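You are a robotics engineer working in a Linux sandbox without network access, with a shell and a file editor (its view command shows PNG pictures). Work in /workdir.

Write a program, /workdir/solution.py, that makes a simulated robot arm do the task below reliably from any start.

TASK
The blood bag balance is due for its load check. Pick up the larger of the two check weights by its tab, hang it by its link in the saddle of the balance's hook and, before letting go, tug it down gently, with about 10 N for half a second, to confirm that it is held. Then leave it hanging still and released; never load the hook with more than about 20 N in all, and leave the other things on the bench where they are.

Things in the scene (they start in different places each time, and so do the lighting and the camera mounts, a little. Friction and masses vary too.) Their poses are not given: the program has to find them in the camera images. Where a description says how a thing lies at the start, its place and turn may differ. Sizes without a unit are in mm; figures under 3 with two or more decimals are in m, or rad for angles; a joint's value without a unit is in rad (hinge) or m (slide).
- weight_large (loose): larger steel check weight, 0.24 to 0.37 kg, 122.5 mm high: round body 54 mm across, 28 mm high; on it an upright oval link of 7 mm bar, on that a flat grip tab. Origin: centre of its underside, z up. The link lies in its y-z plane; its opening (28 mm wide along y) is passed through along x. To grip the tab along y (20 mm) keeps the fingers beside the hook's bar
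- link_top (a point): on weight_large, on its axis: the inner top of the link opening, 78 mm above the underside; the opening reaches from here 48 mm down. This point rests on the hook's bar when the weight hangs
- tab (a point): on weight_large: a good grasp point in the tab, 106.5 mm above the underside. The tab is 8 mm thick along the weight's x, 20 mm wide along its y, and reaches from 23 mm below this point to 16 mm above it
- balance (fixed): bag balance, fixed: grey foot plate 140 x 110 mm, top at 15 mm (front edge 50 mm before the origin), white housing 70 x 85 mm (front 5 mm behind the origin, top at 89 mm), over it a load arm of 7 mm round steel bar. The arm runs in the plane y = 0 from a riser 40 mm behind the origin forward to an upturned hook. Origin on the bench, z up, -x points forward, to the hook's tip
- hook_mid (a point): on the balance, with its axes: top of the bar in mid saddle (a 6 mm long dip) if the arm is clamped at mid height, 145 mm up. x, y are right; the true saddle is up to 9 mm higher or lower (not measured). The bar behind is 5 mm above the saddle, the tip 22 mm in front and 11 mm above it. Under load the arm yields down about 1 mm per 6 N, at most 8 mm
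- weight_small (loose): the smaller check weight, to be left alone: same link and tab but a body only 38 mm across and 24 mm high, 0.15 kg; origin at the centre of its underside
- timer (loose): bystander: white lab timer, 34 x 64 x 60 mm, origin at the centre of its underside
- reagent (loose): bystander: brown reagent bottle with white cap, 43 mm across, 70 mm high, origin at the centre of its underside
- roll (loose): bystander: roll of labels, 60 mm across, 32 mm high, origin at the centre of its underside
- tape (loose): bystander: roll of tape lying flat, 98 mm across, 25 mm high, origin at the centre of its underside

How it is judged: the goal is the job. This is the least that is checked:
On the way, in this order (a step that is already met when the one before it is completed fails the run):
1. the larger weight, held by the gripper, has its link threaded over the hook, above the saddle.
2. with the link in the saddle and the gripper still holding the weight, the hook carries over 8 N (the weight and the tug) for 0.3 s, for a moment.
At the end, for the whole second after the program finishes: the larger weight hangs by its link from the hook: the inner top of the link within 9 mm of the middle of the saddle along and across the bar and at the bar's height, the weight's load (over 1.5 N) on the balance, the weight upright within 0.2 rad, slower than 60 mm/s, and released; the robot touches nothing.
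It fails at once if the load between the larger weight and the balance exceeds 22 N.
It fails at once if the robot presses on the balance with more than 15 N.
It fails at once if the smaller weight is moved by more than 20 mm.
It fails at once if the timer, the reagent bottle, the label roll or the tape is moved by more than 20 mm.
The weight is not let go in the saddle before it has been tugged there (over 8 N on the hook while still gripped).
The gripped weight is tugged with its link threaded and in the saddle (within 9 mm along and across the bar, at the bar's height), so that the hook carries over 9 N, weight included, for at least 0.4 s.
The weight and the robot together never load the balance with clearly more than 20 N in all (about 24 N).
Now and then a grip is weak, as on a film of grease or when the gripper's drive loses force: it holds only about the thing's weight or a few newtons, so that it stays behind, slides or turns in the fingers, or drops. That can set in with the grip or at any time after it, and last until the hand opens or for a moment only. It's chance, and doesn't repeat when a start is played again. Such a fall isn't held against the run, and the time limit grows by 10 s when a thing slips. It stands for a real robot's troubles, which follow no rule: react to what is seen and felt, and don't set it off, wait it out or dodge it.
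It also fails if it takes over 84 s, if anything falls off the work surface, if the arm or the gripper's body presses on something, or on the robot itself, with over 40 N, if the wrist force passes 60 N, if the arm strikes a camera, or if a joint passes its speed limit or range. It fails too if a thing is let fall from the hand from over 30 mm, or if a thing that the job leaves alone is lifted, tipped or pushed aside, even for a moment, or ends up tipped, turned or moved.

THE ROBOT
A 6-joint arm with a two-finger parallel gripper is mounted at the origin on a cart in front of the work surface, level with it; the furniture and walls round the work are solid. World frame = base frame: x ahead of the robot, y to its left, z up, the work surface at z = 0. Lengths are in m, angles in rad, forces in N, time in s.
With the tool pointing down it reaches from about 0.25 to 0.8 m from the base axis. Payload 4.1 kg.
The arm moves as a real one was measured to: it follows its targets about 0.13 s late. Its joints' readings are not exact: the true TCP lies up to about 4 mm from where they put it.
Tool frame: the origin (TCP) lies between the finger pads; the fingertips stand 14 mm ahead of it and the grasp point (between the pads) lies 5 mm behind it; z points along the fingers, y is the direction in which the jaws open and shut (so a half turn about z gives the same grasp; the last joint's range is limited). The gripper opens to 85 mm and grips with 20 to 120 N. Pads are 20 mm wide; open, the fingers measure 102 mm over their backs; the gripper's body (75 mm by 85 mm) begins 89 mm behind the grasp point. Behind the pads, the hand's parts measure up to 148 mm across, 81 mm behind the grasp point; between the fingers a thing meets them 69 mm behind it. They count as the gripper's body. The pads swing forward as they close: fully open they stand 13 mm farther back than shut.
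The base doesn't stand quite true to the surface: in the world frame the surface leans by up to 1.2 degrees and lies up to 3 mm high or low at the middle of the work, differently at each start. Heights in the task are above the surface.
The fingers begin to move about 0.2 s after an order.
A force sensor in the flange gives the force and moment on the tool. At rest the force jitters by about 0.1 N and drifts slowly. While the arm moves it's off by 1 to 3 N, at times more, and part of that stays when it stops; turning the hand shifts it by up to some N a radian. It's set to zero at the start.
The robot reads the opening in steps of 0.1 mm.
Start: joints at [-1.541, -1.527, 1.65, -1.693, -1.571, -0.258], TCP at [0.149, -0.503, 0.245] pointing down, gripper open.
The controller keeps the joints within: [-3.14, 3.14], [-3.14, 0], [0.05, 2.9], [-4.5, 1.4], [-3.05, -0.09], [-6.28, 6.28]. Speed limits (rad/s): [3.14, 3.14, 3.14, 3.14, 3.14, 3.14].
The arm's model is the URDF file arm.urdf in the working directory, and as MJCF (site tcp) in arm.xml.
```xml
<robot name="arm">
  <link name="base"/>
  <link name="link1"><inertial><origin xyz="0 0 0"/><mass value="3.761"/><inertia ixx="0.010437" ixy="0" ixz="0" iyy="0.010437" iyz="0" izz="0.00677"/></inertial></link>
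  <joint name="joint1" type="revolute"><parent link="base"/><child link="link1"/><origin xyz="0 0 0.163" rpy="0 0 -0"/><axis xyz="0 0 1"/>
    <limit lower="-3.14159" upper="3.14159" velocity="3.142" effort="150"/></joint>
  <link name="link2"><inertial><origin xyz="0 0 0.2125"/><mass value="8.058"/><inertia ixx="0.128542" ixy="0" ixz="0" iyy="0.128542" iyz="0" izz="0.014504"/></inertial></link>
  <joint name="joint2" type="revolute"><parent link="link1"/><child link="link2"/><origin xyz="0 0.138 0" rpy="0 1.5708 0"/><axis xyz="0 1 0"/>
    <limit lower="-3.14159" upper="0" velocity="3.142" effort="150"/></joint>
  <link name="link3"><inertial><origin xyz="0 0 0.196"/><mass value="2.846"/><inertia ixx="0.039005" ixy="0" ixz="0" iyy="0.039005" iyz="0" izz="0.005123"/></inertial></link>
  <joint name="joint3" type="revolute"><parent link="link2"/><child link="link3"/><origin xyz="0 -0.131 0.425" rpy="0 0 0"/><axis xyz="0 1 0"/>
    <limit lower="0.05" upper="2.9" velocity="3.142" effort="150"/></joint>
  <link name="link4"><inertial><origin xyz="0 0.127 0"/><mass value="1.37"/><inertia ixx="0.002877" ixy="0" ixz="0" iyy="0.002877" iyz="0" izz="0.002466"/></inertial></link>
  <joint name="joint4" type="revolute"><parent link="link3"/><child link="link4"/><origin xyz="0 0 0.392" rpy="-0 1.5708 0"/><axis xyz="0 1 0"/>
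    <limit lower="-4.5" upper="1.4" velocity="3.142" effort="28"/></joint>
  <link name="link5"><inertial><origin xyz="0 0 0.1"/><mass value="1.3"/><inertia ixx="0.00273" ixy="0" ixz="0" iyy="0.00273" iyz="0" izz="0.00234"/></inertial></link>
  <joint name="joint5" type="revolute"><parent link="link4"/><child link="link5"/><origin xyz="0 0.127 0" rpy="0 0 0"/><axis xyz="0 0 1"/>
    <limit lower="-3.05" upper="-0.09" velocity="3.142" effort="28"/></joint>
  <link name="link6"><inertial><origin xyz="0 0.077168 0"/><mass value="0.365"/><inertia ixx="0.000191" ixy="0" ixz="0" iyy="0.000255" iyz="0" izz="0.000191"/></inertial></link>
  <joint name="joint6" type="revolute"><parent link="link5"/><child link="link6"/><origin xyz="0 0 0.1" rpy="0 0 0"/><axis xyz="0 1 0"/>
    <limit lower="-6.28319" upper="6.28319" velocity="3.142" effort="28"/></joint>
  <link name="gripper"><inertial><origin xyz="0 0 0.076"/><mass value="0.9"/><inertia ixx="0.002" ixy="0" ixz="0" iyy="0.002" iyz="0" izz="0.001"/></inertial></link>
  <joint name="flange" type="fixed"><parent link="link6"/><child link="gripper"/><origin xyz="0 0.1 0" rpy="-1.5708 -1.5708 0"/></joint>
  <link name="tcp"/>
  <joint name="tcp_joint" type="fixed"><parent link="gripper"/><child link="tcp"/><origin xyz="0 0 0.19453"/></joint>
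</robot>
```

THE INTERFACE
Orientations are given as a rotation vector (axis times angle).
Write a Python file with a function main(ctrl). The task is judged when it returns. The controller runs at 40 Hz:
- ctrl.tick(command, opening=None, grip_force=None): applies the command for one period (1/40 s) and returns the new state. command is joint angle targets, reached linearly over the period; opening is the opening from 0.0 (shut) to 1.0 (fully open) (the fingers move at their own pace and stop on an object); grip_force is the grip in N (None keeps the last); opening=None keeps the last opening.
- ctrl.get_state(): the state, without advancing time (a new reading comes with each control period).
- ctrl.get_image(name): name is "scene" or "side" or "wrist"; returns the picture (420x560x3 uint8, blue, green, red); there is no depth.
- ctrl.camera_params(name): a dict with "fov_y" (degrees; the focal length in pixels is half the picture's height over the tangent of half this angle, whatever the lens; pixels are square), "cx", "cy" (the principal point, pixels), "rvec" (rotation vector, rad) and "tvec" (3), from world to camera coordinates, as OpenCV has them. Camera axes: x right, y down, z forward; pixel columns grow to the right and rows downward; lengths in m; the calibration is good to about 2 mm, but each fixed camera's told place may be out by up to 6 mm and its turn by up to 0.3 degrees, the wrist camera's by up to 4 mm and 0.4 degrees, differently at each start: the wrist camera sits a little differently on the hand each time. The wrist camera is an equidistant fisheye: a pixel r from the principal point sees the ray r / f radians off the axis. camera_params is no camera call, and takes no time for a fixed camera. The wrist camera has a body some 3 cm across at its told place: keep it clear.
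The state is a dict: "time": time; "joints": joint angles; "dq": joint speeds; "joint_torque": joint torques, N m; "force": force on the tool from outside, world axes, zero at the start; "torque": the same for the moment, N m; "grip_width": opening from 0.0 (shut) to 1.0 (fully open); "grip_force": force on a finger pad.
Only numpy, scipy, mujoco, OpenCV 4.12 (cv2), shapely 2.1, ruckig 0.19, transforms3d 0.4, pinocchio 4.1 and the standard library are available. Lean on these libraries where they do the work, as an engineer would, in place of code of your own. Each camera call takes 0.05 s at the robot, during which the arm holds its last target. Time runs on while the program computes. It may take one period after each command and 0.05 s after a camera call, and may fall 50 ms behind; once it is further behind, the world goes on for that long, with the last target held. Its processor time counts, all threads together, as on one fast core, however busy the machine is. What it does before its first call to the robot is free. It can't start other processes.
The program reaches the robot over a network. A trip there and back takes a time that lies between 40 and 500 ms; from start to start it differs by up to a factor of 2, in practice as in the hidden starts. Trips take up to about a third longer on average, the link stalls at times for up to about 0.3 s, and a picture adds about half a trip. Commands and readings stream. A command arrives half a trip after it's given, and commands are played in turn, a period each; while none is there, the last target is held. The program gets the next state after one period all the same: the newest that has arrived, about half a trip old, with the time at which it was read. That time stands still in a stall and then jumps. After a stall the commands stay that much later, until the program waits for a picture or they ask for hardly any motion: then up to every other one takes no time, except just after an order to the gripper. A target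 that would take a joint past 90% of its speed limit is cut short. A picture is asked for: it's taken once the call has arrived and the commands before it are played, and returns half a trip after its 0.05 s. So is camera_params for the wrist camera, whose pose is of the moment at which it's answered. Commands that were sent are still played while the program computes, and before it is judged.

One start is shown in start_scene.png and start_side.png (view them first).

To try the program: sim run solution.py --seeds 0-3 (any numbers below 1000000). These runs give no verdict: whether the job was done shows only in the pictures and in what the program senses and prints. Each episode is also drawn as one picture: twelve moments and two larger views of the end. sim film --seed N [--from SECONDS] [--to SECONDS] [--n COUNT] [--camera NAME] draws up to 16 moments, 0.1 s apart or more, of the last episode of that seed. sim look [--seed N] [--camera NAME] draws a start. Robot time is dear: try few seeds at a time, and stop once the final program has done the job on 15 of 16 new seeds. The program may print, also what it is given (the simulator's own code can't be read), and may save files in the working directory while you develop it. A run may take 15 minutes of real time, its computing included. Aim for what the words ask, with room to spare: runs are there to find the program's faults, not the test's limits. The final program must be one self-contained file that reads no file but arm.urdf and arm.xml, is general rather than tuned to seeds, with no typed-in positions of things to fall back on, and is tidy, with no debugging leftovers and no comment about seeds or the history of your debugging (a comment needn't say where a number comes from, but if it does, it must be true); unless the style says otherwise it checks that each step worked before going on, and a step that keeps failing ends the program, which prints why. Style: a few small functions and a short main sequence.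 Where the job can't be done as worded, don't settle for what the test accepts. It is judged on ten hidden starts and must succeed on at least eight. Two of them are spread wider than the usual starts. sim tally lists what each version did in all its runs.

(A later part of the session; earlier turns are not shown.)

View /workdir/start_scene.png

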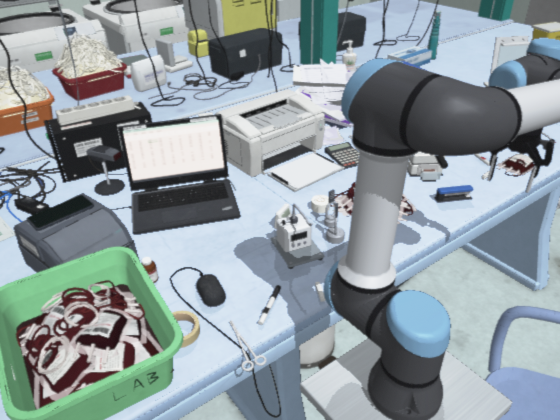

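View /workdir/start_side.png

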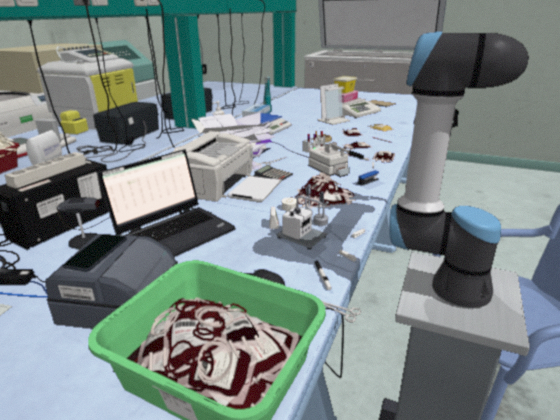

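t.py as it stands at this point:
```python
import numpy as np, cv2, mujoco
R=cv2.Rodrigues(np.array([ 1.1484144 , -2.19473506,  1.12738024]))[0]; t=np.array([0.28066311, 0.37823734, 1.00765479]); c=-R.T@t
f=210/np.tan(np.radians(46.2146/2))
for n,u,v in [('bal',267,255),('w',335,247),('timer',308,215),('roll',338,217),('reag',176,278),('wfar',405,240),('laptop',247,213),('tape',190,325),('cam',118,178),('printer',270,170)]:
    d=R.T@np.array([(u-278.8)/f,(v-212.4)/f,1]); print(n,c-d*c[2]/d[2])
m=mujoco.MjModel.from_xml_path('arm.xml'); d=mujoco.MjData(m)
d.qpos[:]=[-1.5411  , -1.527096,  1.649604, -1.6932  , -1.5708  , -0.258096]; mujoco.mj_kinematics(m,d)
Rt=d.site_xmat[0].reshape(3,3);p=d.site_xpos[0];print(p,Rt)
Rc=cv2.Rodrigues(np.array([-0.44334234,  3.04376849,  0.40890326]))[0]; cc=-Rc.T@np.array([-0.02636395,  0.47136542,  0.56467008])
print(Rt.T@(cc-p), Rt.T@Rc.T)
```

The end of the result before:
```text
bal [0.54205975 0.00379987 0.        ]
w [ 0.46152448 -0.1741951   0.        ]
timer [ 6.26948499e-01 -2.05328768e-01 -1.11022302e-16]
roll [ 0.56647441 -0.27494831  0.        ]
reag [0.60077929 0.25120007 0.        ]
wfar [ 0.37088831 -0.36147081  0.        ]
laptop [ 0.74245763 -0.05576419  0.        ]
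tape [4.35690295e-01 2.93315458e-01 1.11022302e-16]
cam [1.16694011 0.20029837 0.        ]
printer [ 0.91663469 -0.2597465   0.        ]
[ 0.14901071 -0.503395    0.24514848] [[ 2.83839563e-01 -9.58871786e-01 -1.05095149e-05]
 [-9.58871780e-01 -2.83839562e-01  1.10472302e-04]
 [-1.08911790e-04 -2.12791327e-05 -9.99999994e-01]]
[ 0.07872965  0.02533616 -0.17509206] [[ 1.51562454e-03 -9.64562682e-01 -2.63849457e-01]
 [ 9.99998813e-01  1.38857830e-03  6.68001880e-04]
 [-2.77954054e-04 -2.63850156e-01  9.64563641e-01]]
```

```bash
cd /workdir; mkdir -p data; cat > p1.py <<'E'
import numpy as np, cv2, mujoco, pickle, time, glob
from scipy.spatial.transform import Rotation as Rot
M=mujoco.MjModel.from_xml_path('arm.xml'); D=mujoco.MjData(M)
def fk(q):
    D.qpos[:]=q; mujoco.mj_kinematics(M,D); return D.site_xpos[0].copy(), D.site_xmat[0].reshape(3,3).copy()
def ik(p,R,q):
    q=q.copy(); J=np.zeros((6,6))
    for _ in range(20):
        p0,R0=fk(q); e=np.r_[p-p0,cv2.Rodrigues(R@R0.T)[0].ravel()]
        if abs(e).max()<1e-6: break
        mujoco.mj_comPos(M,D); mujoco.mj_jacSite(M,D,J[:3],J[3:],0); q+=np.linalg.solve(J,e)
    return q
def down(yaw,pitch=0,roll=0): return Rot.from_euler('ZYX',[yaw,pitch,np.pi+roll]).as_matrix()
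def main(ctrl):
    s=ctrl.get_state(); q=s['joints'].copy(); out=[]; log=[]
    def go(p,R,T):
        nonlocal q
        p0,R0=fk(q); w=cv2.Rodrigues(R@R0.T)[0].ravel(); n=int(T*40)
        for i in range(1,n+15):
            u=min(i/n,1); u=u**3*(10-15*u+6*u*u)
            q=ik(p0+u*(p-p0),cv2.Rodrigues(w*u)[0]@R0,q); s=ctrl.tick(q); log.append((q.copy(),s))
    def snap():
        im=ctrl.get_image('wrist'); s=ctrl.get_state(); cp=ctrl.camera_params('wrist')
        p,R=fk(s['joints']); Rc=cv2.Rodrigues(np.array(cp['rvec']))[0]; c=-Rc.T@cp['tvec']
        print(s['time'],np.round(R.T@(c-p)*1e3,2),np.round(Rot.from_matrix(R.T@Rc.T).as_rotvec(degrees=True),2),np.round((p-fk(q)[0])*1e3,2),np.round(s['force'],2))
        out.append(dict(im=im,q=s['joints'],qc=q.copy(),cp=cp))
    go(np.array([.42,-.33,.27]),down(0),2); snap()
    go(np.array([.44,-.18,.27]),down(0),1); snap()
    go(np.array([.46,-.03,.27]),down(0),1); snap()
    go(np.array([.46,.12,.27]),down(0),1); snap()
    go(np.array([.42,.03,.21]),down(0),1); snap()
    go(np.array([.42,-.12,.21]),down(0),1); snap()
    go(np.array([.38,-.26,.21]),down(0),1); snap()
    go(np.array([.36,-.2,.22]),down(0,-.6),1.3); snap()
    go(np.array([.38,0,.22]),down(0,-.6),1.2); snap()
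    fx=[dict(im=ctrl.get_image(n),cp=ctrl.camera_params(n)) for n in ('scene','side')]
    pickle.dump((out,fx,log),open('data/a%d.pkl'%len(glob.glob('data/a*.pkl')),'wb'))
E
sim run p1.py --seeds 1; python -c "
import pickle,cv2,numpy as np
o,fx,l=pickle.load(open('data/a0.pkl','rb'))
ims=[v['im'] for v in o]
cv2.imwrite('m.png',np.vstack([np.hstack(ims[i:i+3]) for i in (0,3,6)]))
"
```

View /workdir/m.png

```text
seed 1: ran (19.67 s)
  peaks (forces smoothed over 0.04 s; joint_speed as a share of its limit): {'wrist_N': 1.05, 'joint_speed': 0.35}
  printed:
    2.575 [  78.73   25.33 -175.09] [-12.03 -11.99  89.33] [ 0. -0. -0.] [ 1.21  5.44 -0.26]
    4.4 [  78.73   25.33 -175.09] [-12.03 -11.99  89.33] [-0.   -0.01 -0.  ] [ 1.42  5.16 -0.17]
    6.2 [  78.73   25.34 -175.09] [-12.03 -11.98  89.33] [-0.  0. -0.] [1.29 5.48 0.2 ]
    7.9667 [  78.73   25.34 -175.09] [-12.03 -11.99  89.33] [-0. -0.  0.] [2.36 4.95 0.19]
    9.7833 [  78.73   25.34 -175.1 ] [-12.03 -11.98  89.33] [ 0.    0.   -0.01] [2.21 5.85 0.07]
    11.5667 [  78.73   25.34 -175.1 ] [-12.03 -11.98  89.33] [-0.    0.   -0.01] [ 1.71  5.6  -0.5 ]
    13.375 [  78.73   25.34 -175.09] [-12.03 -11.99  89.33] [-0.  0. -0.] [1.74 6.12 0.25]
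    15.4833 [  78.73   25.34 -175.08] [-12.03 -11.99  89.33] [-0. -0.  0.] [-0.92  4.72  1.66]
    17.5167 [  78.73   25.34 -175.08] [-12.03 -11.99  89.33] [0.   0.01 0.01] [-0.88  5.24  1.77]
seed 1 drawn, picture: /workdir/pics/film_2_1.png
1 run
```

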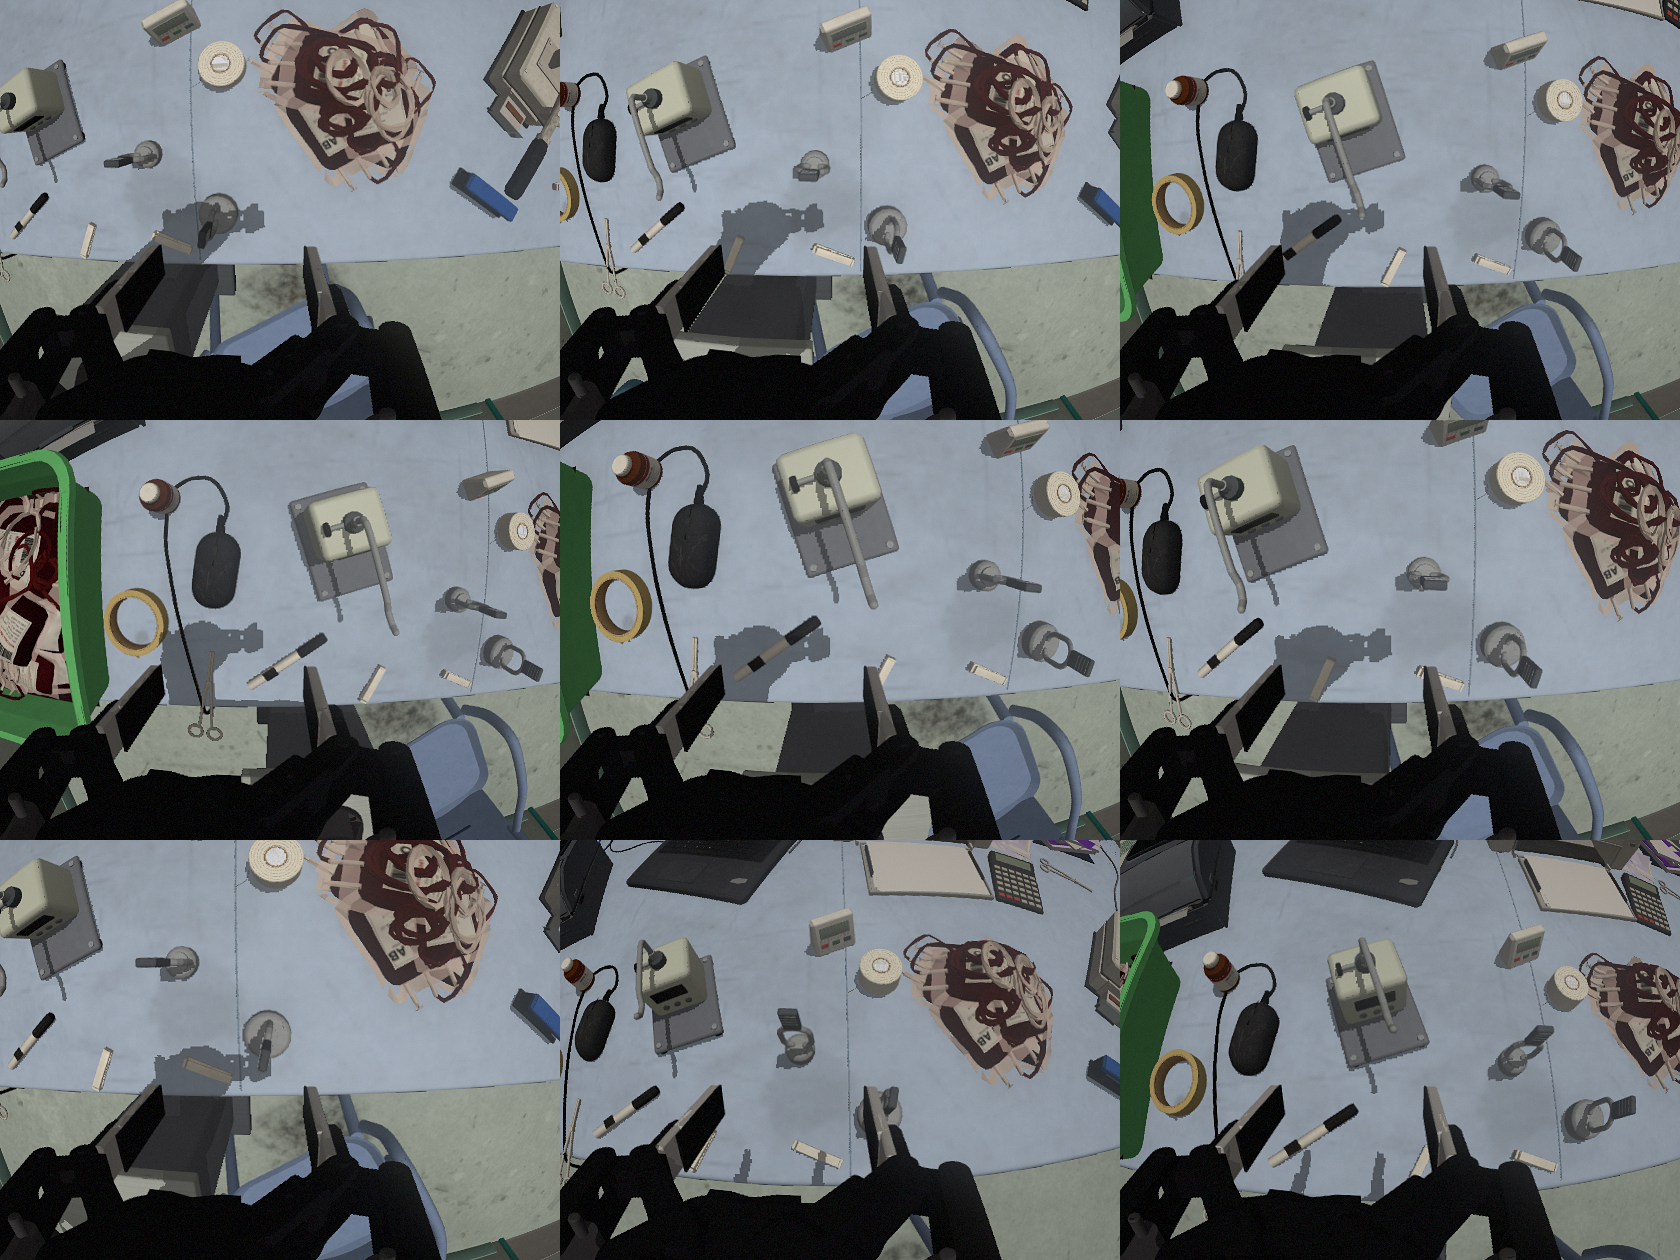

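```bash
cd /workdir; python -c "
import pickle,cv2,numpy as np
o,fx,l=pickle.load(open('data/a0.pkl','rb'))
def c(i,x,y,w=180,h=200): return o[i]['im'][y:y+h,x:x+w]
cs=[c(4,180,0),c(5,60,10),c(4,380,100),c(7,50,70)]
a=[cv2.resize(x,None,fx=2.6,fy=2.6,interpolation=cv2.INTER_CUBIC) for x in cs]
def ch(x):
    x=x.astype(np.float32)+4; return cv2.cvtColor(np.clip(np.log(x[...,0]/x[...,2])*400+100,0,255).astype(np.uint8),cv2.COLOR_GRAY2BGR)
cv2.imwrite('m.png',np.vstack([np.hstack(a),np.hstack([ch(x) for x in a])]))
import matplotlib
"; python -c "
import pickle,numpy as np
o,fx,l=pickle.load(open('/workdir/data/a0.pkl','rb'))
for q,s in l[:110:3]: print(round(s['time'],3),np.round(q[:3],4),np.round(s['joints'][:3],5),np.round(s['force'],2),np.round(s['torque'],3))
"
```

View /workdir/m.png

```text
0.0 [-1.5411 -1.5271  1.6496] [-1.5411 -1.5271  1.6496] [0. 0. 0.] [0.013 0.009 0.005]
0.017 [-1.5405 -1.5274  1.6498] [-1.5411 -1.5271  1.6496] [ 0.07 -0.48 -0.12] [-0.002 -0.013 -0.013]
0.1 [-1.5379 -1.5284  1.6506] [-1.5411  -1.5271   1.64959] [ 0.32 -0.03  0.09] [ 0.002  0.005 -0.   ]
0.183 [-1.5323 -1.5306  1.6523] [-1.54105 -1.52711  1.6496 ] [0.1  0.13 0.1 ] [ 0.003  0.005 -0.004]
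0.25 [-1.5229 -1.5343  1.655 ] [-1.54075 -1.52722  1.64971] [-0.16 -0.01 -0.57] [-0.015  0.02   0.005]
0.317 [-1.5091 -1.5393  1.6586] [-1.53961 -1.52768  1.65007] [-0.21  0.23  0.44] [-0.02   0.023  0.006]
0.383 [-1.4906 -1.5456  1.663 ] [-1.5371  -1.52869  1.65086] [-0.6  -0.31 -0.5 ] [-0.024  0.035 -0.   ]
0.467 [-1.4672 -1.5527  1.6676] [-1.53127 -1.53101  1.65258] [-0.24  0.46  0.54] [-0.015  0.021 -0.009]
0.533 [-1.4389 -1.56    1.672 ] [-1.52488 -1.53343  1.65442] [-1.71  0.56  0.34] [-0.049  0.069 -0.013]
0.608 [-1.4061 -1.5671  1.6756] [-1.51334 -1.53764  1.65749] [-0.33  0.4  -0.73] [-0.046  0.076  0.006]
0.658 [-1.369  -1.5732  1.6778] [-1.50293 -1.54123  1.66003] [ 0.03  0.08 -0.8 ] [-0.042  0.058 -0.009]
0.767 [-1.3285 -1.5776  1.6781] [-1.47287 -1.55062  1.66627] [ 0.25  1.03 -0.54] [-0.041  0.05   0.001]
0.833 [-1.2853 -1.58    1.6761] [-1.44934 -1.55693  1.67011] [-0.83  0.21  0.24] [-0.015  0.048  0.02 ]
0.933 [-1.2405 -1.58    1.6716] [-1.4072  -1.56614  1.67488] [-0.83  0.96 -0.65] [-0.036  0.042  0.019]
1.0 [-1.1953 -1.5775  1.6647] [-1.37496 -1.57146  1.67678] [0.5  0.36 1.42] [-0.014  0.056  0.01 ]
1.083 [-1.1509 -1.5727  1.6555] [-1.33076 -1.57645  1.67718] [-0.3   1.73  0.72] [-0.006  0.017  0.026]
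1.15 [-1.1085 -1.5659  1.6446] [-1.29302 -1.57871  1.67558] [-0.35  1.09 -1.96] [0.007 0.007 0.028]
1.217 [-1.069  -1.5578  1.6325] [-1.2539  -1.57915  1.6721 ] [ 1.18  2.41 -0.25] [-0.001 -0.007  0.033]
1.292 [-1.0334 -1.5489  1.6199] [-1.20922 -1.57744  1.66594] [1.3  2.64 1.69] [ 0.005 -0.01   0.054]
1.358 [-1.0024 -1.5399  1.6077] [-1.16981 -1.57397  1.65862] [2.33 3.26 0.59] [ 0.019 -0.03   0.047]
1.45 [-0.9765 -1.5315  1.5964] [-1.11766 -1.56656  1.64614] [ 3.5   4.79 -0.77] [ 0.042 -0.042  0.062]
1.517 [-0.9557 -1.5242  1.5866] [-1.08221 -1.55986  1.63584] [1.95 3.28 0.42] [ 0.038 -0.055  0.059]
1.592 [-0.9402 -1.5184  1.579 ] [-1.04572 -1.55144  1.62368] [ 0.9   6.21 -0.96] [ 0.066 -0.066  0.071]
1.683 [-0.9295 -1.5143  1.5735] [-1.007   -1.54081  1.60895] [ 1.39  4.82 -0.04] [ 0.071 -0.055  0.085]
1.758 [-0.9232 -1.5117  1.5701] [-0.98074 -1.5326   1.59786] [ 0.87  4.74 -0.07] [ 0.064 -0.08   0.077]
1.8 [-0.9203 -1.5106  1.5686] [-0.96835 -1.52846  1.59229] [1.06 5.95 1.13] [ 0.089 -0.079  0.078]
1.858 [-0.9196 -1.5103  1.5682] [-0.95366 -1.52332  1.58543] [1.65 5.89 1.97] [ 0.076 -0.088  0.07 ]
1.975 [-0.9196 -1.5103  1.5682] [-0.9333  -1.51577  1.57538] [1.77 5.8  0.2 ] [ 0.077 -0.062  0.095]
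2.05 [-0.9196 -1.5103  1.5682] [-0.92585 -1.51284  1.57157] [1.73 5.86 0.18] [ 0.045 -0.06   0.081]
2.133 [-0.9196 -1.5103  1.5682] [-0.92164 -1.51112  1.56935] [ 0.96  5.77 -0.15] [ 0.044 -0.031  0.105]
2.2 [-0.9196 -1.5103  1.5682] [-0.92028 -1.51058  1.56862] [ 1.43  5.27 -0.55] [ 0.051 -0.019  0.095]
2.283 [-0.9196 -1.5103  1.5682] [-0.91974 -1.51034  1.5683 ] [ 1.62  5.47 -0.22] [ 0.03  -0.007  0.077]
2.817 [-0.9188 -1.511   1.5689] [-0.91955 -1.51027  1.5682 ] [ 0.94  5.28 -0.22] [0.047 0.01  0.105]
2.875 [-0.914  -1.5152  1.5734] [-0.91955 -1.51026  1.56817] [ 1.18  5.59 -0.41] [ 0.038 -0.005  0.073]
2.95 [-0.903  -1.5248  1.5835] [-0.91954 -1.51026  1.5682 ] [ 1.3   5.5  -0.52] [ 0.027 -0.006  0.096]
3.033 [-0.8849 -1.5397  1.5991] [-0.91903 -1.51075  1.56872] [ 1.65  5.4  -0.13] [-0.016 -0.008  0.096]
3.108 [-0.8598 -1.5587  1.6185] [-0.91607 -1.51336  1.57159] [ 1.44  4.25 -0.5 ] [-0.068  0.019  0.089]
Traceback (most recent call last):
  File "<string>", line 10, in <module>
    import matplotlib
ModuleNotFoundError: No module named 'matplotlib'
```

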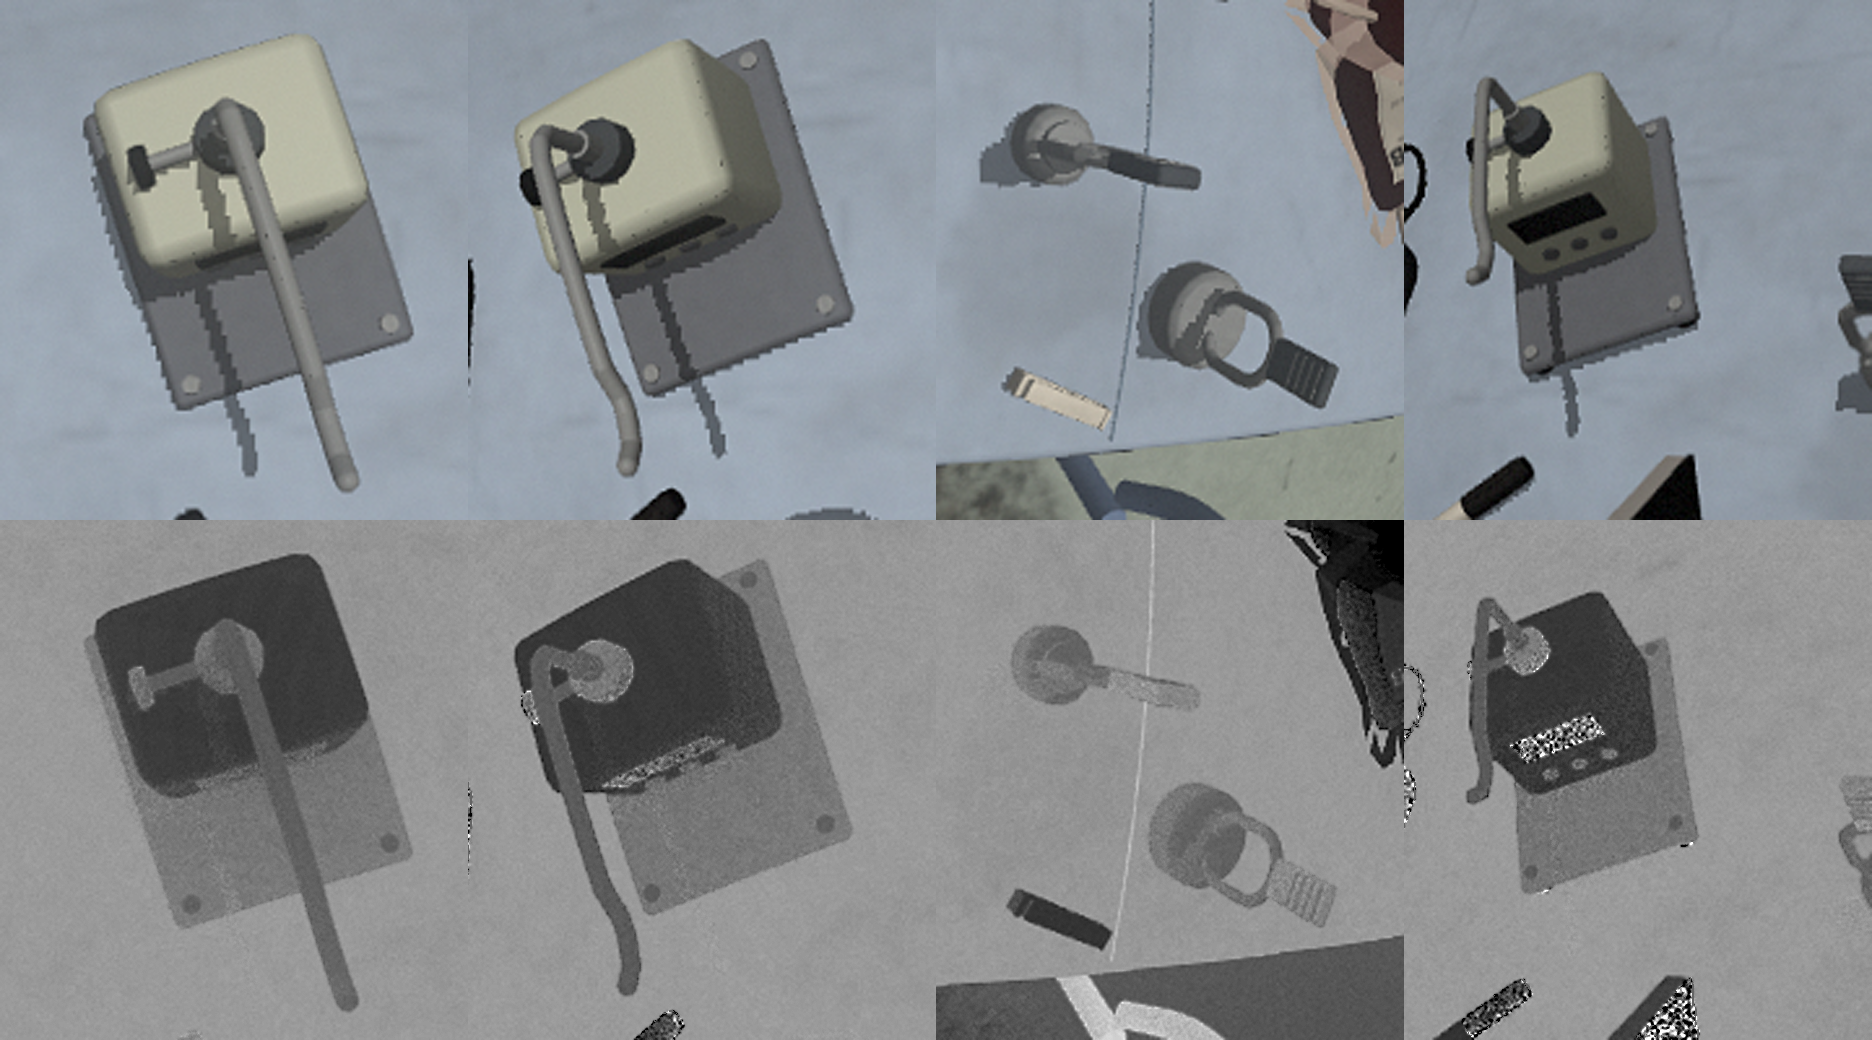

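```bash
cd /workdir; cat > t.py <<'E'
import pickle,cv2,numpy as np
o,fx,l=pickle.load(open('data/a0.pkl','rb'))
def ray(v,u,w):
    cp=v['cp'];R=cv2.Rodrigues(cp['rvec'])[0];c=-R.T@cp['tvec'];f=210/np.tan(np.radians(cp['fov_y']/2))
    d=np.array([u-cp['cx'],w-cp['cy']])/f;r=np.linalg.norm(d);return c,R.T@np.r_[d/r*np.sin(r),np.cos(r)]
off={4:(180,0,0),5:(60,10,468),7:(50,70,1404)}
def tri(pp):
    A=0;b=0;rs=[]
    for i,(u,w) in pp.items():
        c,d=ray(o[i],off[i][0]+(u-off[i][2]+.5)/2.6-.5,off[i][1]+(w+.5)/2.6-.5);P=np.eye(3)-np.outer(d,d);A=A+P;b=b+P@c;rs.append((P,c))
    x=np.linalg.solve(A,b);print(np.round(x*1e3,1),[round(np.linalg.norm(P@(x-c))*1e3,1) for P,c in rs]);return x
t=tri({4:(347,479),5:(627,465),7:(1474,274)})
a=tri({4:(190,385),5:(651,373),7:(1531,352)})
b=tri({4:(390,323),5:(825,303),7:(1674,302)})
c=tri({5:(748,61),7:(1651,128)})
r=tri({4:(226,110),5:(541,134),7:(1488,85)})
print(np.linalg.norm(t-r),np.arctan2((r-t)[1],(r-t)[0]),np.linalg.norm(a-b),np.linalg.norm(c-b))
E
python t.py
python - <<'E'
s=open('/workdir/p1.py').read()
i=s.index("    go(np.array([.42,-.33");j=s.index("    fx=[")
s=s[:i]+"""    go(np.array([.42,-.33,.25]),down(0),1.8); snap()
    go(np.array([.42,-.14,.25]),down(0),.9); snap()
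    go(np.array([.44,.06,.25]),down(0),.9); snap()
"""+s[j:]
open('/workdir/p2.py','w').write(s)
E
sim run p2.py --seeds 2-4 | grep -v '\['; sim run p2.py --seeds 9-11 | grep -v '\['; ls data;  python -c "
import pickle,cv2,numpy as np,glob
cv2.imwrite('m.png',np.vstack([np.hstack([v['im'] for v in pickle.load(open(f,'rb'))[0]]) for f in sorted(glob.glob('data/a*.pkl'))[1:]]))
"
```

View /workdir/m.png

```text
[450.5 -21.9 149.3] [np.float64(1.6), np.float64(1.6), np.float64(0.9)]
[466.   32.4  12.4] [np.float64(1.1), np.float64(2.1), np.float64(1.4)]
[494.  -54.9  14.4] [np.float64(1.5), np.float64(1.2), np.float64(0.8)]
[609.5 -17.1  10.4] [np.float64(1.2), np.float64(1.2)]
[558.6  13.8 134.4] [np.float64(2.1), np.float64(1.8), np.float64(2.0)]
0.11481103453621623 0.3191467105209129 0.09172549815609635 0.12160659623092036
seed 2: ran (8.12 s)
  peaks (forces smoothed over 0.04 s; joint_speed as a share of its limit): {'wrist_N': 2.67, 'joint_speed': 0.29}
  printed:
seed 3: ran (8.22 s)
  peaks (forces smoothed over 0.04 s; joint_speed as a share of its limit): {'wrist_N': 1.6, 'joint_speed': 0.29}
  printed:
seed 4: ran (8.11 s)
  peaks (forces smoothed over 0.04 s; joint_speed as a share of its limit): {'wrist_N': 1.6, 'joint_speed': 0.29}
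  printed:
seed 2 drawn, picture: /workdir/pics/film_5_2.png
seed 3 drawn, picture: /workdir/pics/film_5_3.png
seed 4 drawn, picture: /workdir/pics/film_5_4.png
3 run
seed 9: ran (7.62 s)
  peaks (forces smoothed over 0.04 s; joint_speed as a share of its limit): {'wrist_N': 1.65, 'joint_speed': 0.29}
  printed:
seed 10: ran (8.23 s)
  peaks (forces smoothed over 0.04 s; joint_speed as a share of its limit): {'wrist_N': 3.11, 'joint_speed': 0.28}
  printed:
seed 11: ran (7.92 s)
  peaks (forces smoothed over 0.04 s; joint_speed as a share of its limit): {'wrist_N': 1.58, 'joint_speed': 0.29}
  printed:
seed 9 drawn, picture: /workdir/pics/film_8_9.png
seed 10 drawn, picture: /workdir/pics/film_8_10.png
seed 11 drawn, picture: /workdir/pics/film_8_11.png
3 run
a0.pkl
a1.pkl
a2.pkl
a3.pkl
a4.pkl
a5.pkl
a6.pkl
```

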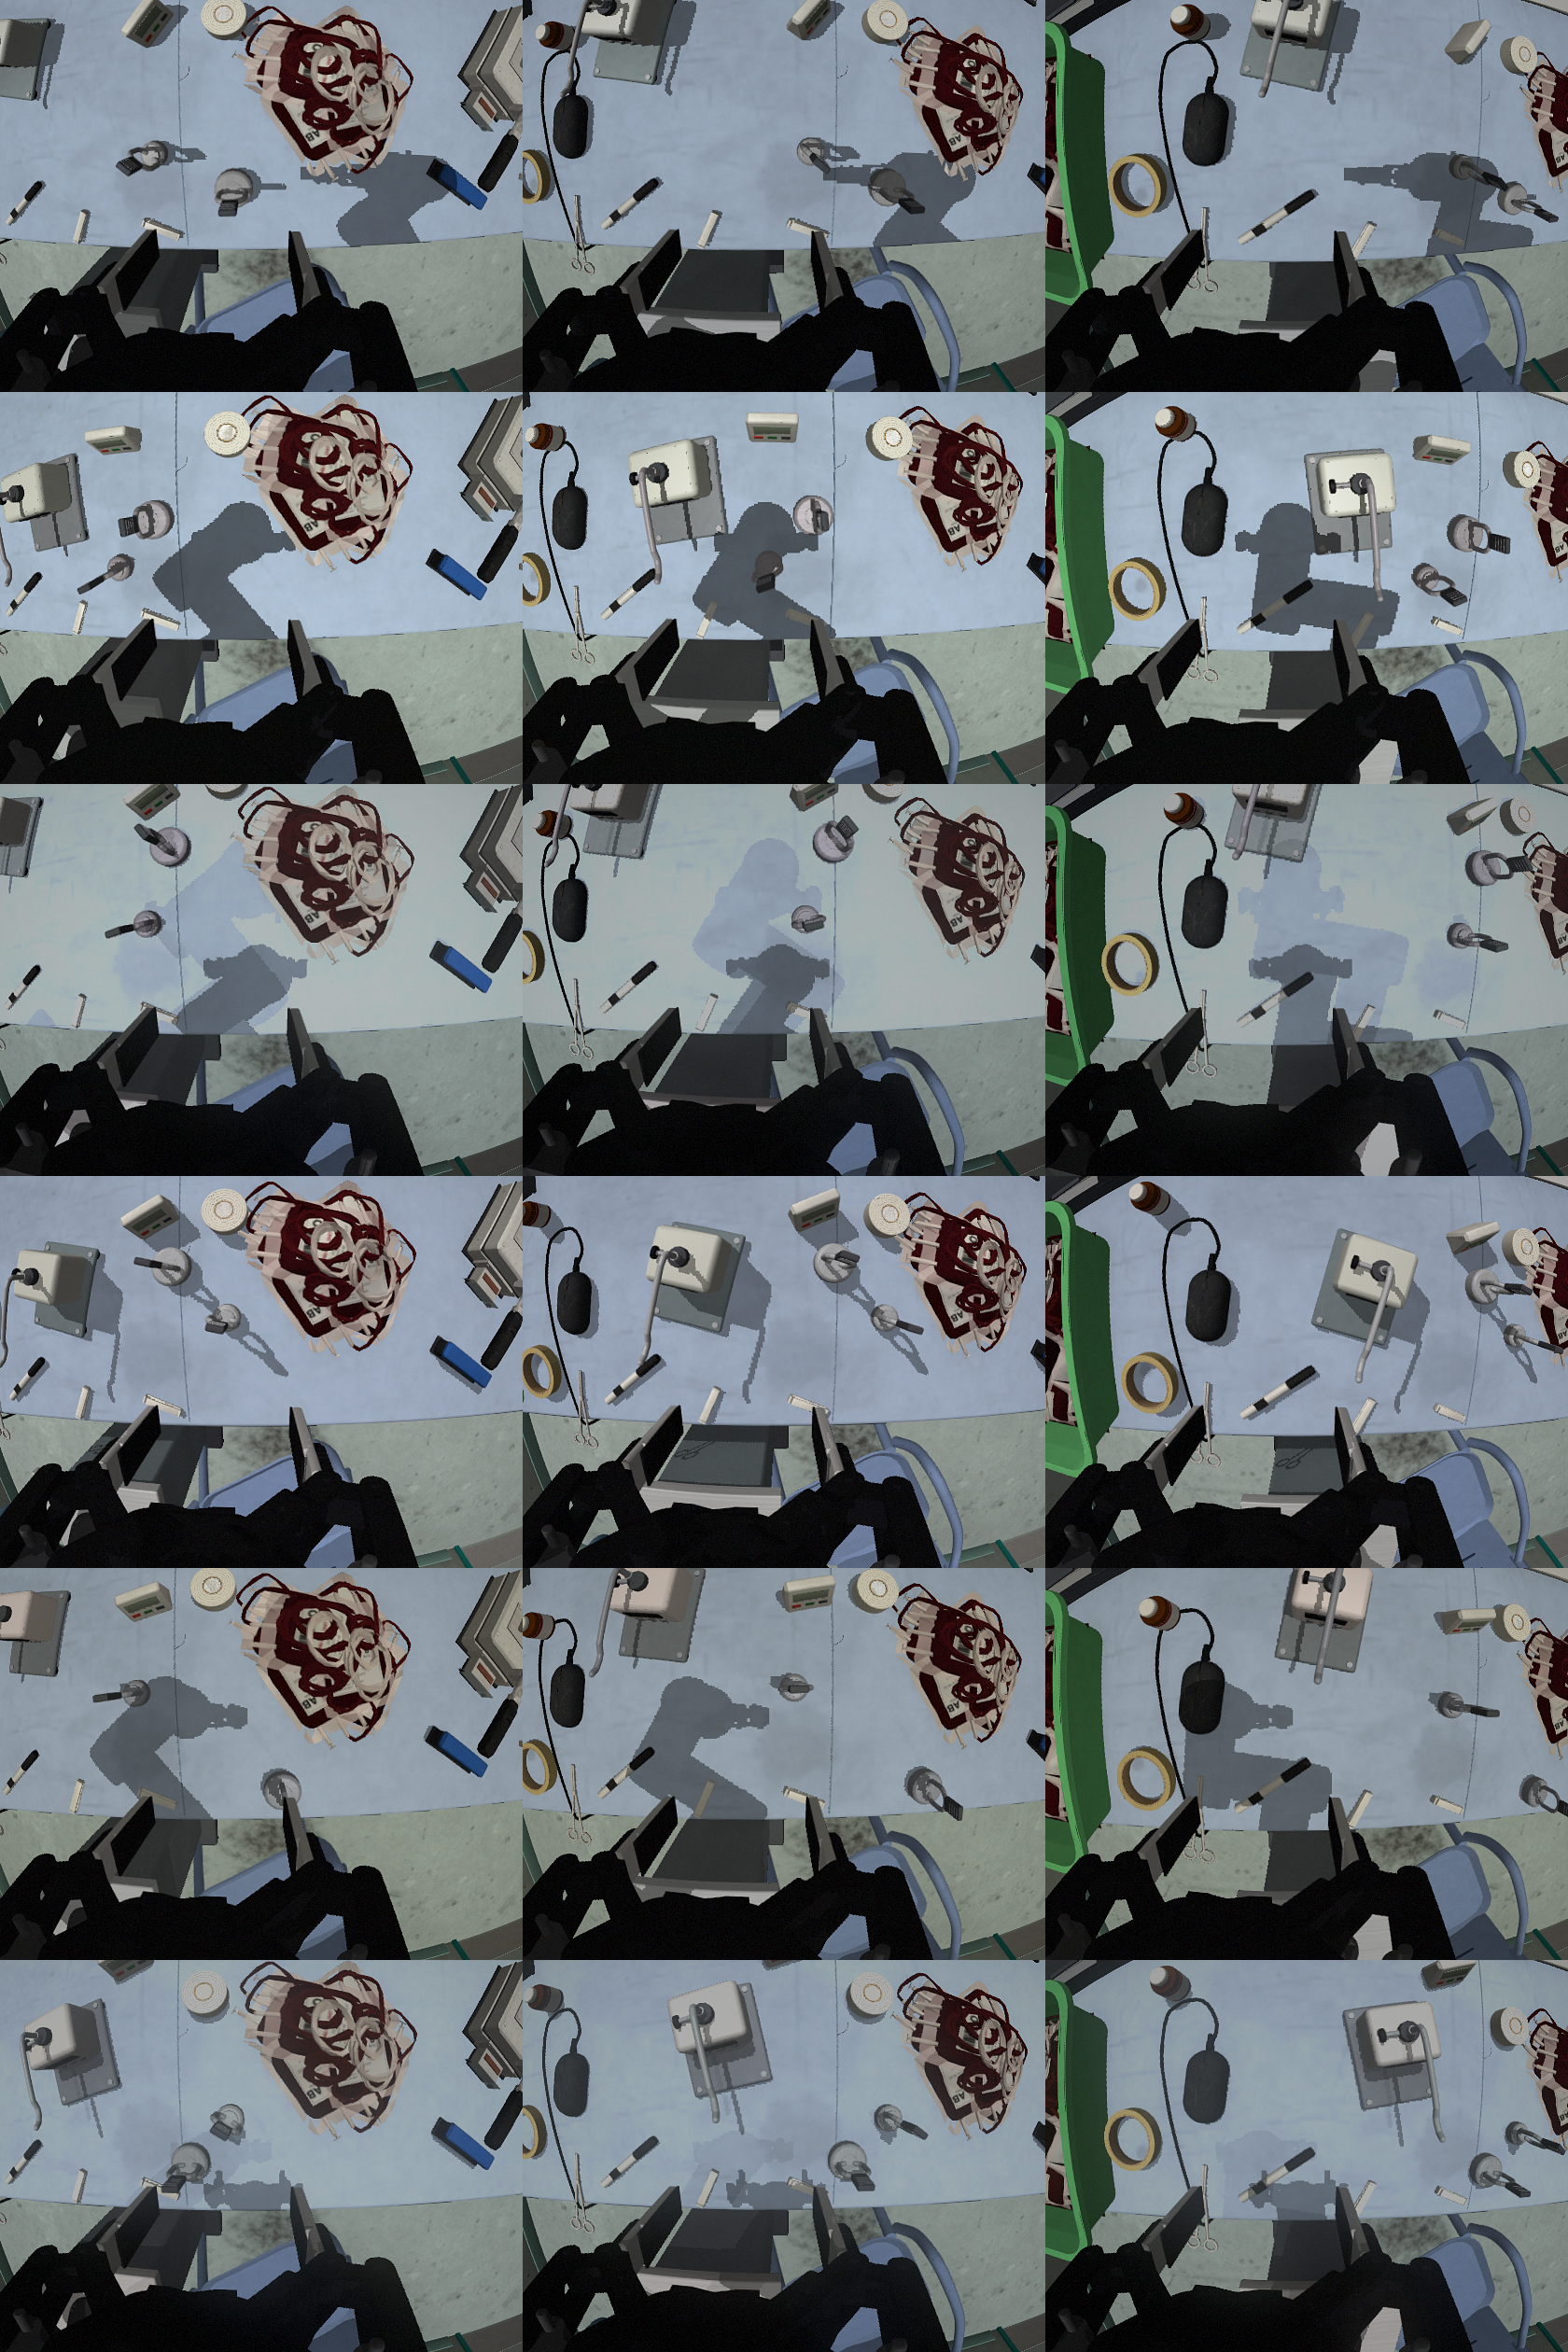

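```bash
cd /workdir; python - <<'E'
s=open('/workdir/p1.py').read()
i=s.index("    go(np.array([.42,-.33");j=s.index("    fx=[")
s=s[:i]+"""    def view(tg,yaw,pitch,dist,off=.3):
        R=down(yaw,-pitch); a=pitch-.26+off
        c=np.array(tg)-dist*np.array([np.cos(yaw)*np.sin(a),np.sin(yaw)*np.sin(a),-np.cos(a)])
        p=c-R@np.array([.079,.025,-.175]); print(p); return p,R
    go(np.array([.42,-.25,.27]),down(0),2)
    h=np.array([.471,-.014,.145]); e=np.array([np.cos(.315),np.sin(.315),0]); n=np.array([-e[1],e[0],0])
    for o in (-.1,0,.1):
        go(h-e*.065+n*o+[0,0,.045],down(.315),1.2); snap()
    go(np.array([.45,.12,.25]),down(-1.255,-.9),2)
    go(*view(h,-1.255,.95,.22),1.5); snap()
    go(np.array([.45,.12,.27]),down(-1.255,-.5),1.5)
    go(np.array([.38,-.26,.27]),down(0),2)
    for o in (-.08,.08):
        go(np.array([.34,-.27+o,.165]),down(0),1.2); snap()
"""+s[j:].replace("data/a","data/b")
open('/workdir/p3.py','w').write(s)
E
sim run p3.py --seeds 1;  python -c "
import pickle,cv2,numpy as np
o,fx,l=pickle.load(open('data/b0.pkl','rb'))
ims=[v['im'] for v in o]
cv2.imwrite('m.png',np.vstack([np.hstack(ims[i:i+3]) for i in (0,3)]))
"
```

View /workdir/m.png

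```text
seed 1: ran (23.1 s)
  peaks (forces smoothed over 0.04 s; joint_speed as a share of its limit): {'wrist_N': 0.96, 'joint_speed': 0.76}
  printed:
    4.1083 [  78.73   25.33 -175.08] [-12.03 -11.99  89.33] [-0.   -0.01  0.  ] [ 1.21  7.04 -0.1 ]
    6.1 [  78.73   25.34 -175.09] [-12.03 -11.98  89.33] [-0.    0.   -0.01] [0.71 6.4  0.52]
    8.1167 [  78.73   25.34 -175.09] [-12.03 -11.99  89.33] [-0. -0. -0.] [1.17 6.18 0.58]
    [0.46757893 0.07696684 0.0996574 ]
    12.7583 [  78.73   25.33 -175.09] [-12.03 -11.99  89.33] [-0. -0.  0.] [-1.42  5.22  2.89]
    19.0083 [  78.73   25.33 -175.09] [-12.03 -11.98  89.33] [-0. -0. -0.] [2.09 5.43 0.45]
    21.0 [  78.73   25.33 -175.08] [-12.03 -11.99  89.33] [ 0. -0.  0.] [1.47 4.52 0.49]
seed 1 drawn, picture: /workdir/pics/film_9_1.png
1 run
```

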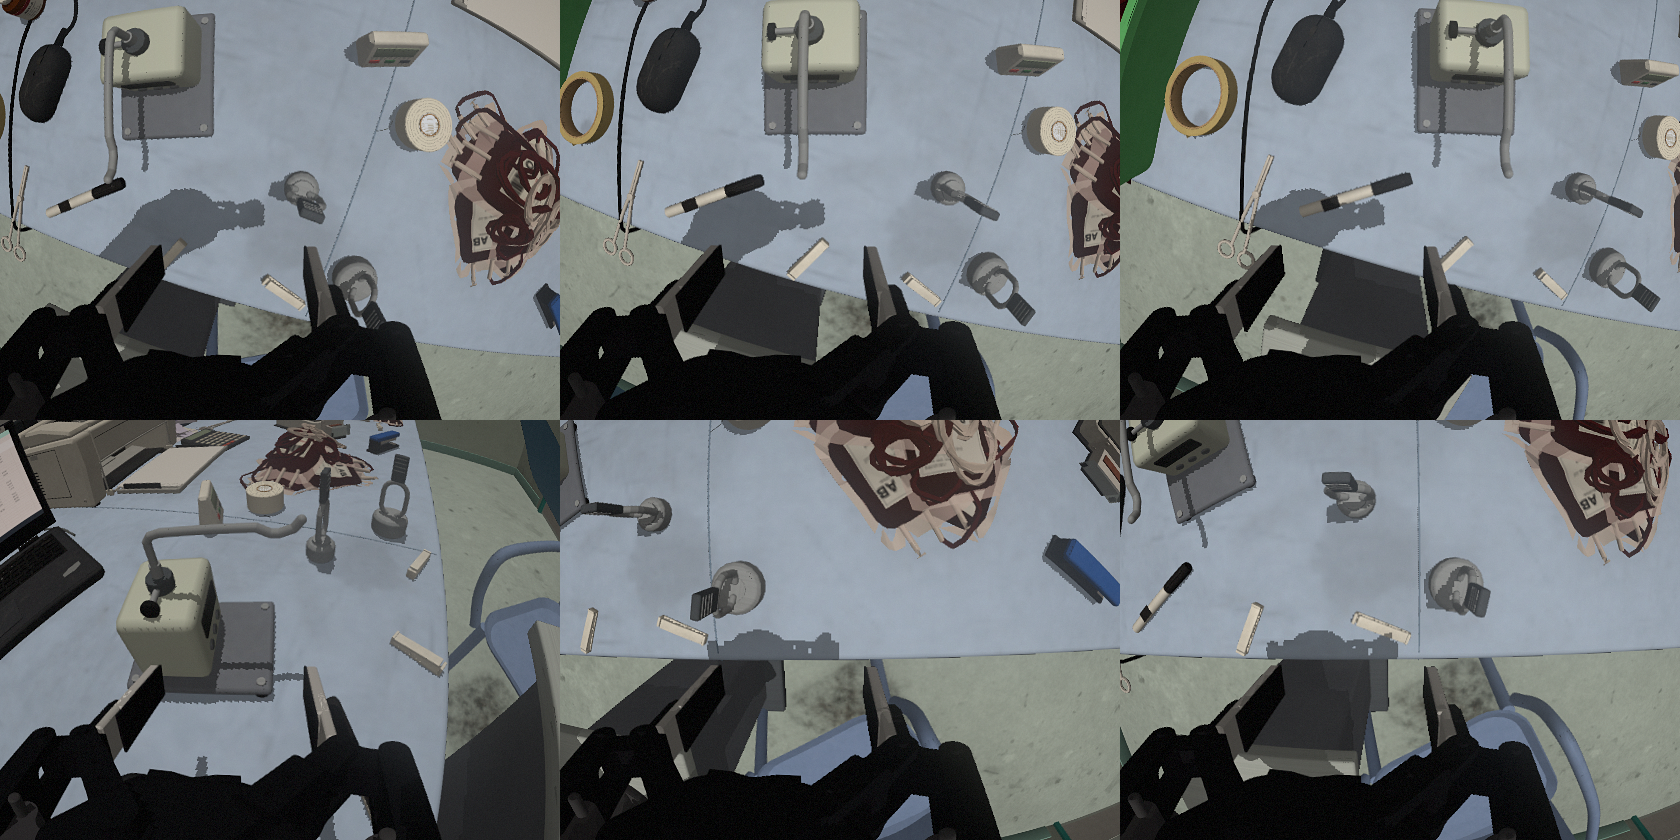

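```bash
cd /workdir; cat > t.py <<'E'
import pickle,cv2,numpy as np
o,fx,l=pickle.load(open('data/b0.pkl','rb'))
a,_,_=pickle.load(open('data/a0.pkl','rb'))
def proj(v,P):
    cp=v['cp'];R=cv2.Rodrigues(cp['rvec'])[0];f=210/np.tan(np.radians(cp['fov_y']/2))
    c=P@R.T+cp['tvec'];r=np.hypot(c[...,0],c[...,1]);k=f*np.arctan2(r,c[...,2])/r
    return (c[...,:2]*k[...,None]+[cp['cx'],cp['cy']]).astype(np.float32)
def rect(v,O,e,xs,zs,s=7):
    X,Z=np.meshgrid(np.arange(xs[0],xs[1],1/s),np.arange(zs[1],zs[0],-1/s))
    P=O+X[...,None]*e/1e3+Z[...,None]*[0,0,1e-3];uv=proj(v,P)
    im=cv2.remap(v['im'],uv[...,0],uv[...,1],cv2.INTER_CUBIC);im=cv2.convertScaleAbs(im,alpha=1.4)
    for x in range(xs[0],xs[1],10):
        for z in range(zs[0],zs[1],10): cv2.circle(im,((x-xs[0])*s,(zs[1]-z)*s),2,(0,0,255) if x and z%50 else (0,255,0),-1)
    return im
e=np.array([np.cos(.315),np.sin(.315),0])
h=np.vstack([rect(v,np.array([.519,.0015,0]),e,(-90,60),(110,170)) for v in (o[3],o[0],o[2])])
def ray(v,u,w):
    cp=v['cp'];R=cv2.Rodrigues(cp['rvec'])[0];c=-R.T@cp['tvec'];f=210/np.tan(np.radians(cp['fov_y']/2))
    d=np.array([u-cp['cx'],w-cp['cy']])/f;r=np.linalg.norm(d);return c,R.T@np.r_[d/r*np.sin(r),np.cos(r)]
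A=0;b=0
for v,u,w in((o[3],401.5,37),(o[4],139,184),(o[5],363,181)):
    c,d=ray(v,u,w);P=np.eye(3)-np.outer(d,d);A=A+P;b=b+P@c
x=np.linalg.solve(A,b);print(x)
w=rect(o[3],x*[1,1,0],np.array([np.cos(-.25),np.sin(-.25),0]),(-40,40),(-20,160))
cv2.imwrite('m.png',np.hstack([h,w]))
E
python t.py
```

View /workdir/m.png

```text
[ 0.37919515 -0.27580225  0.12293565]
```

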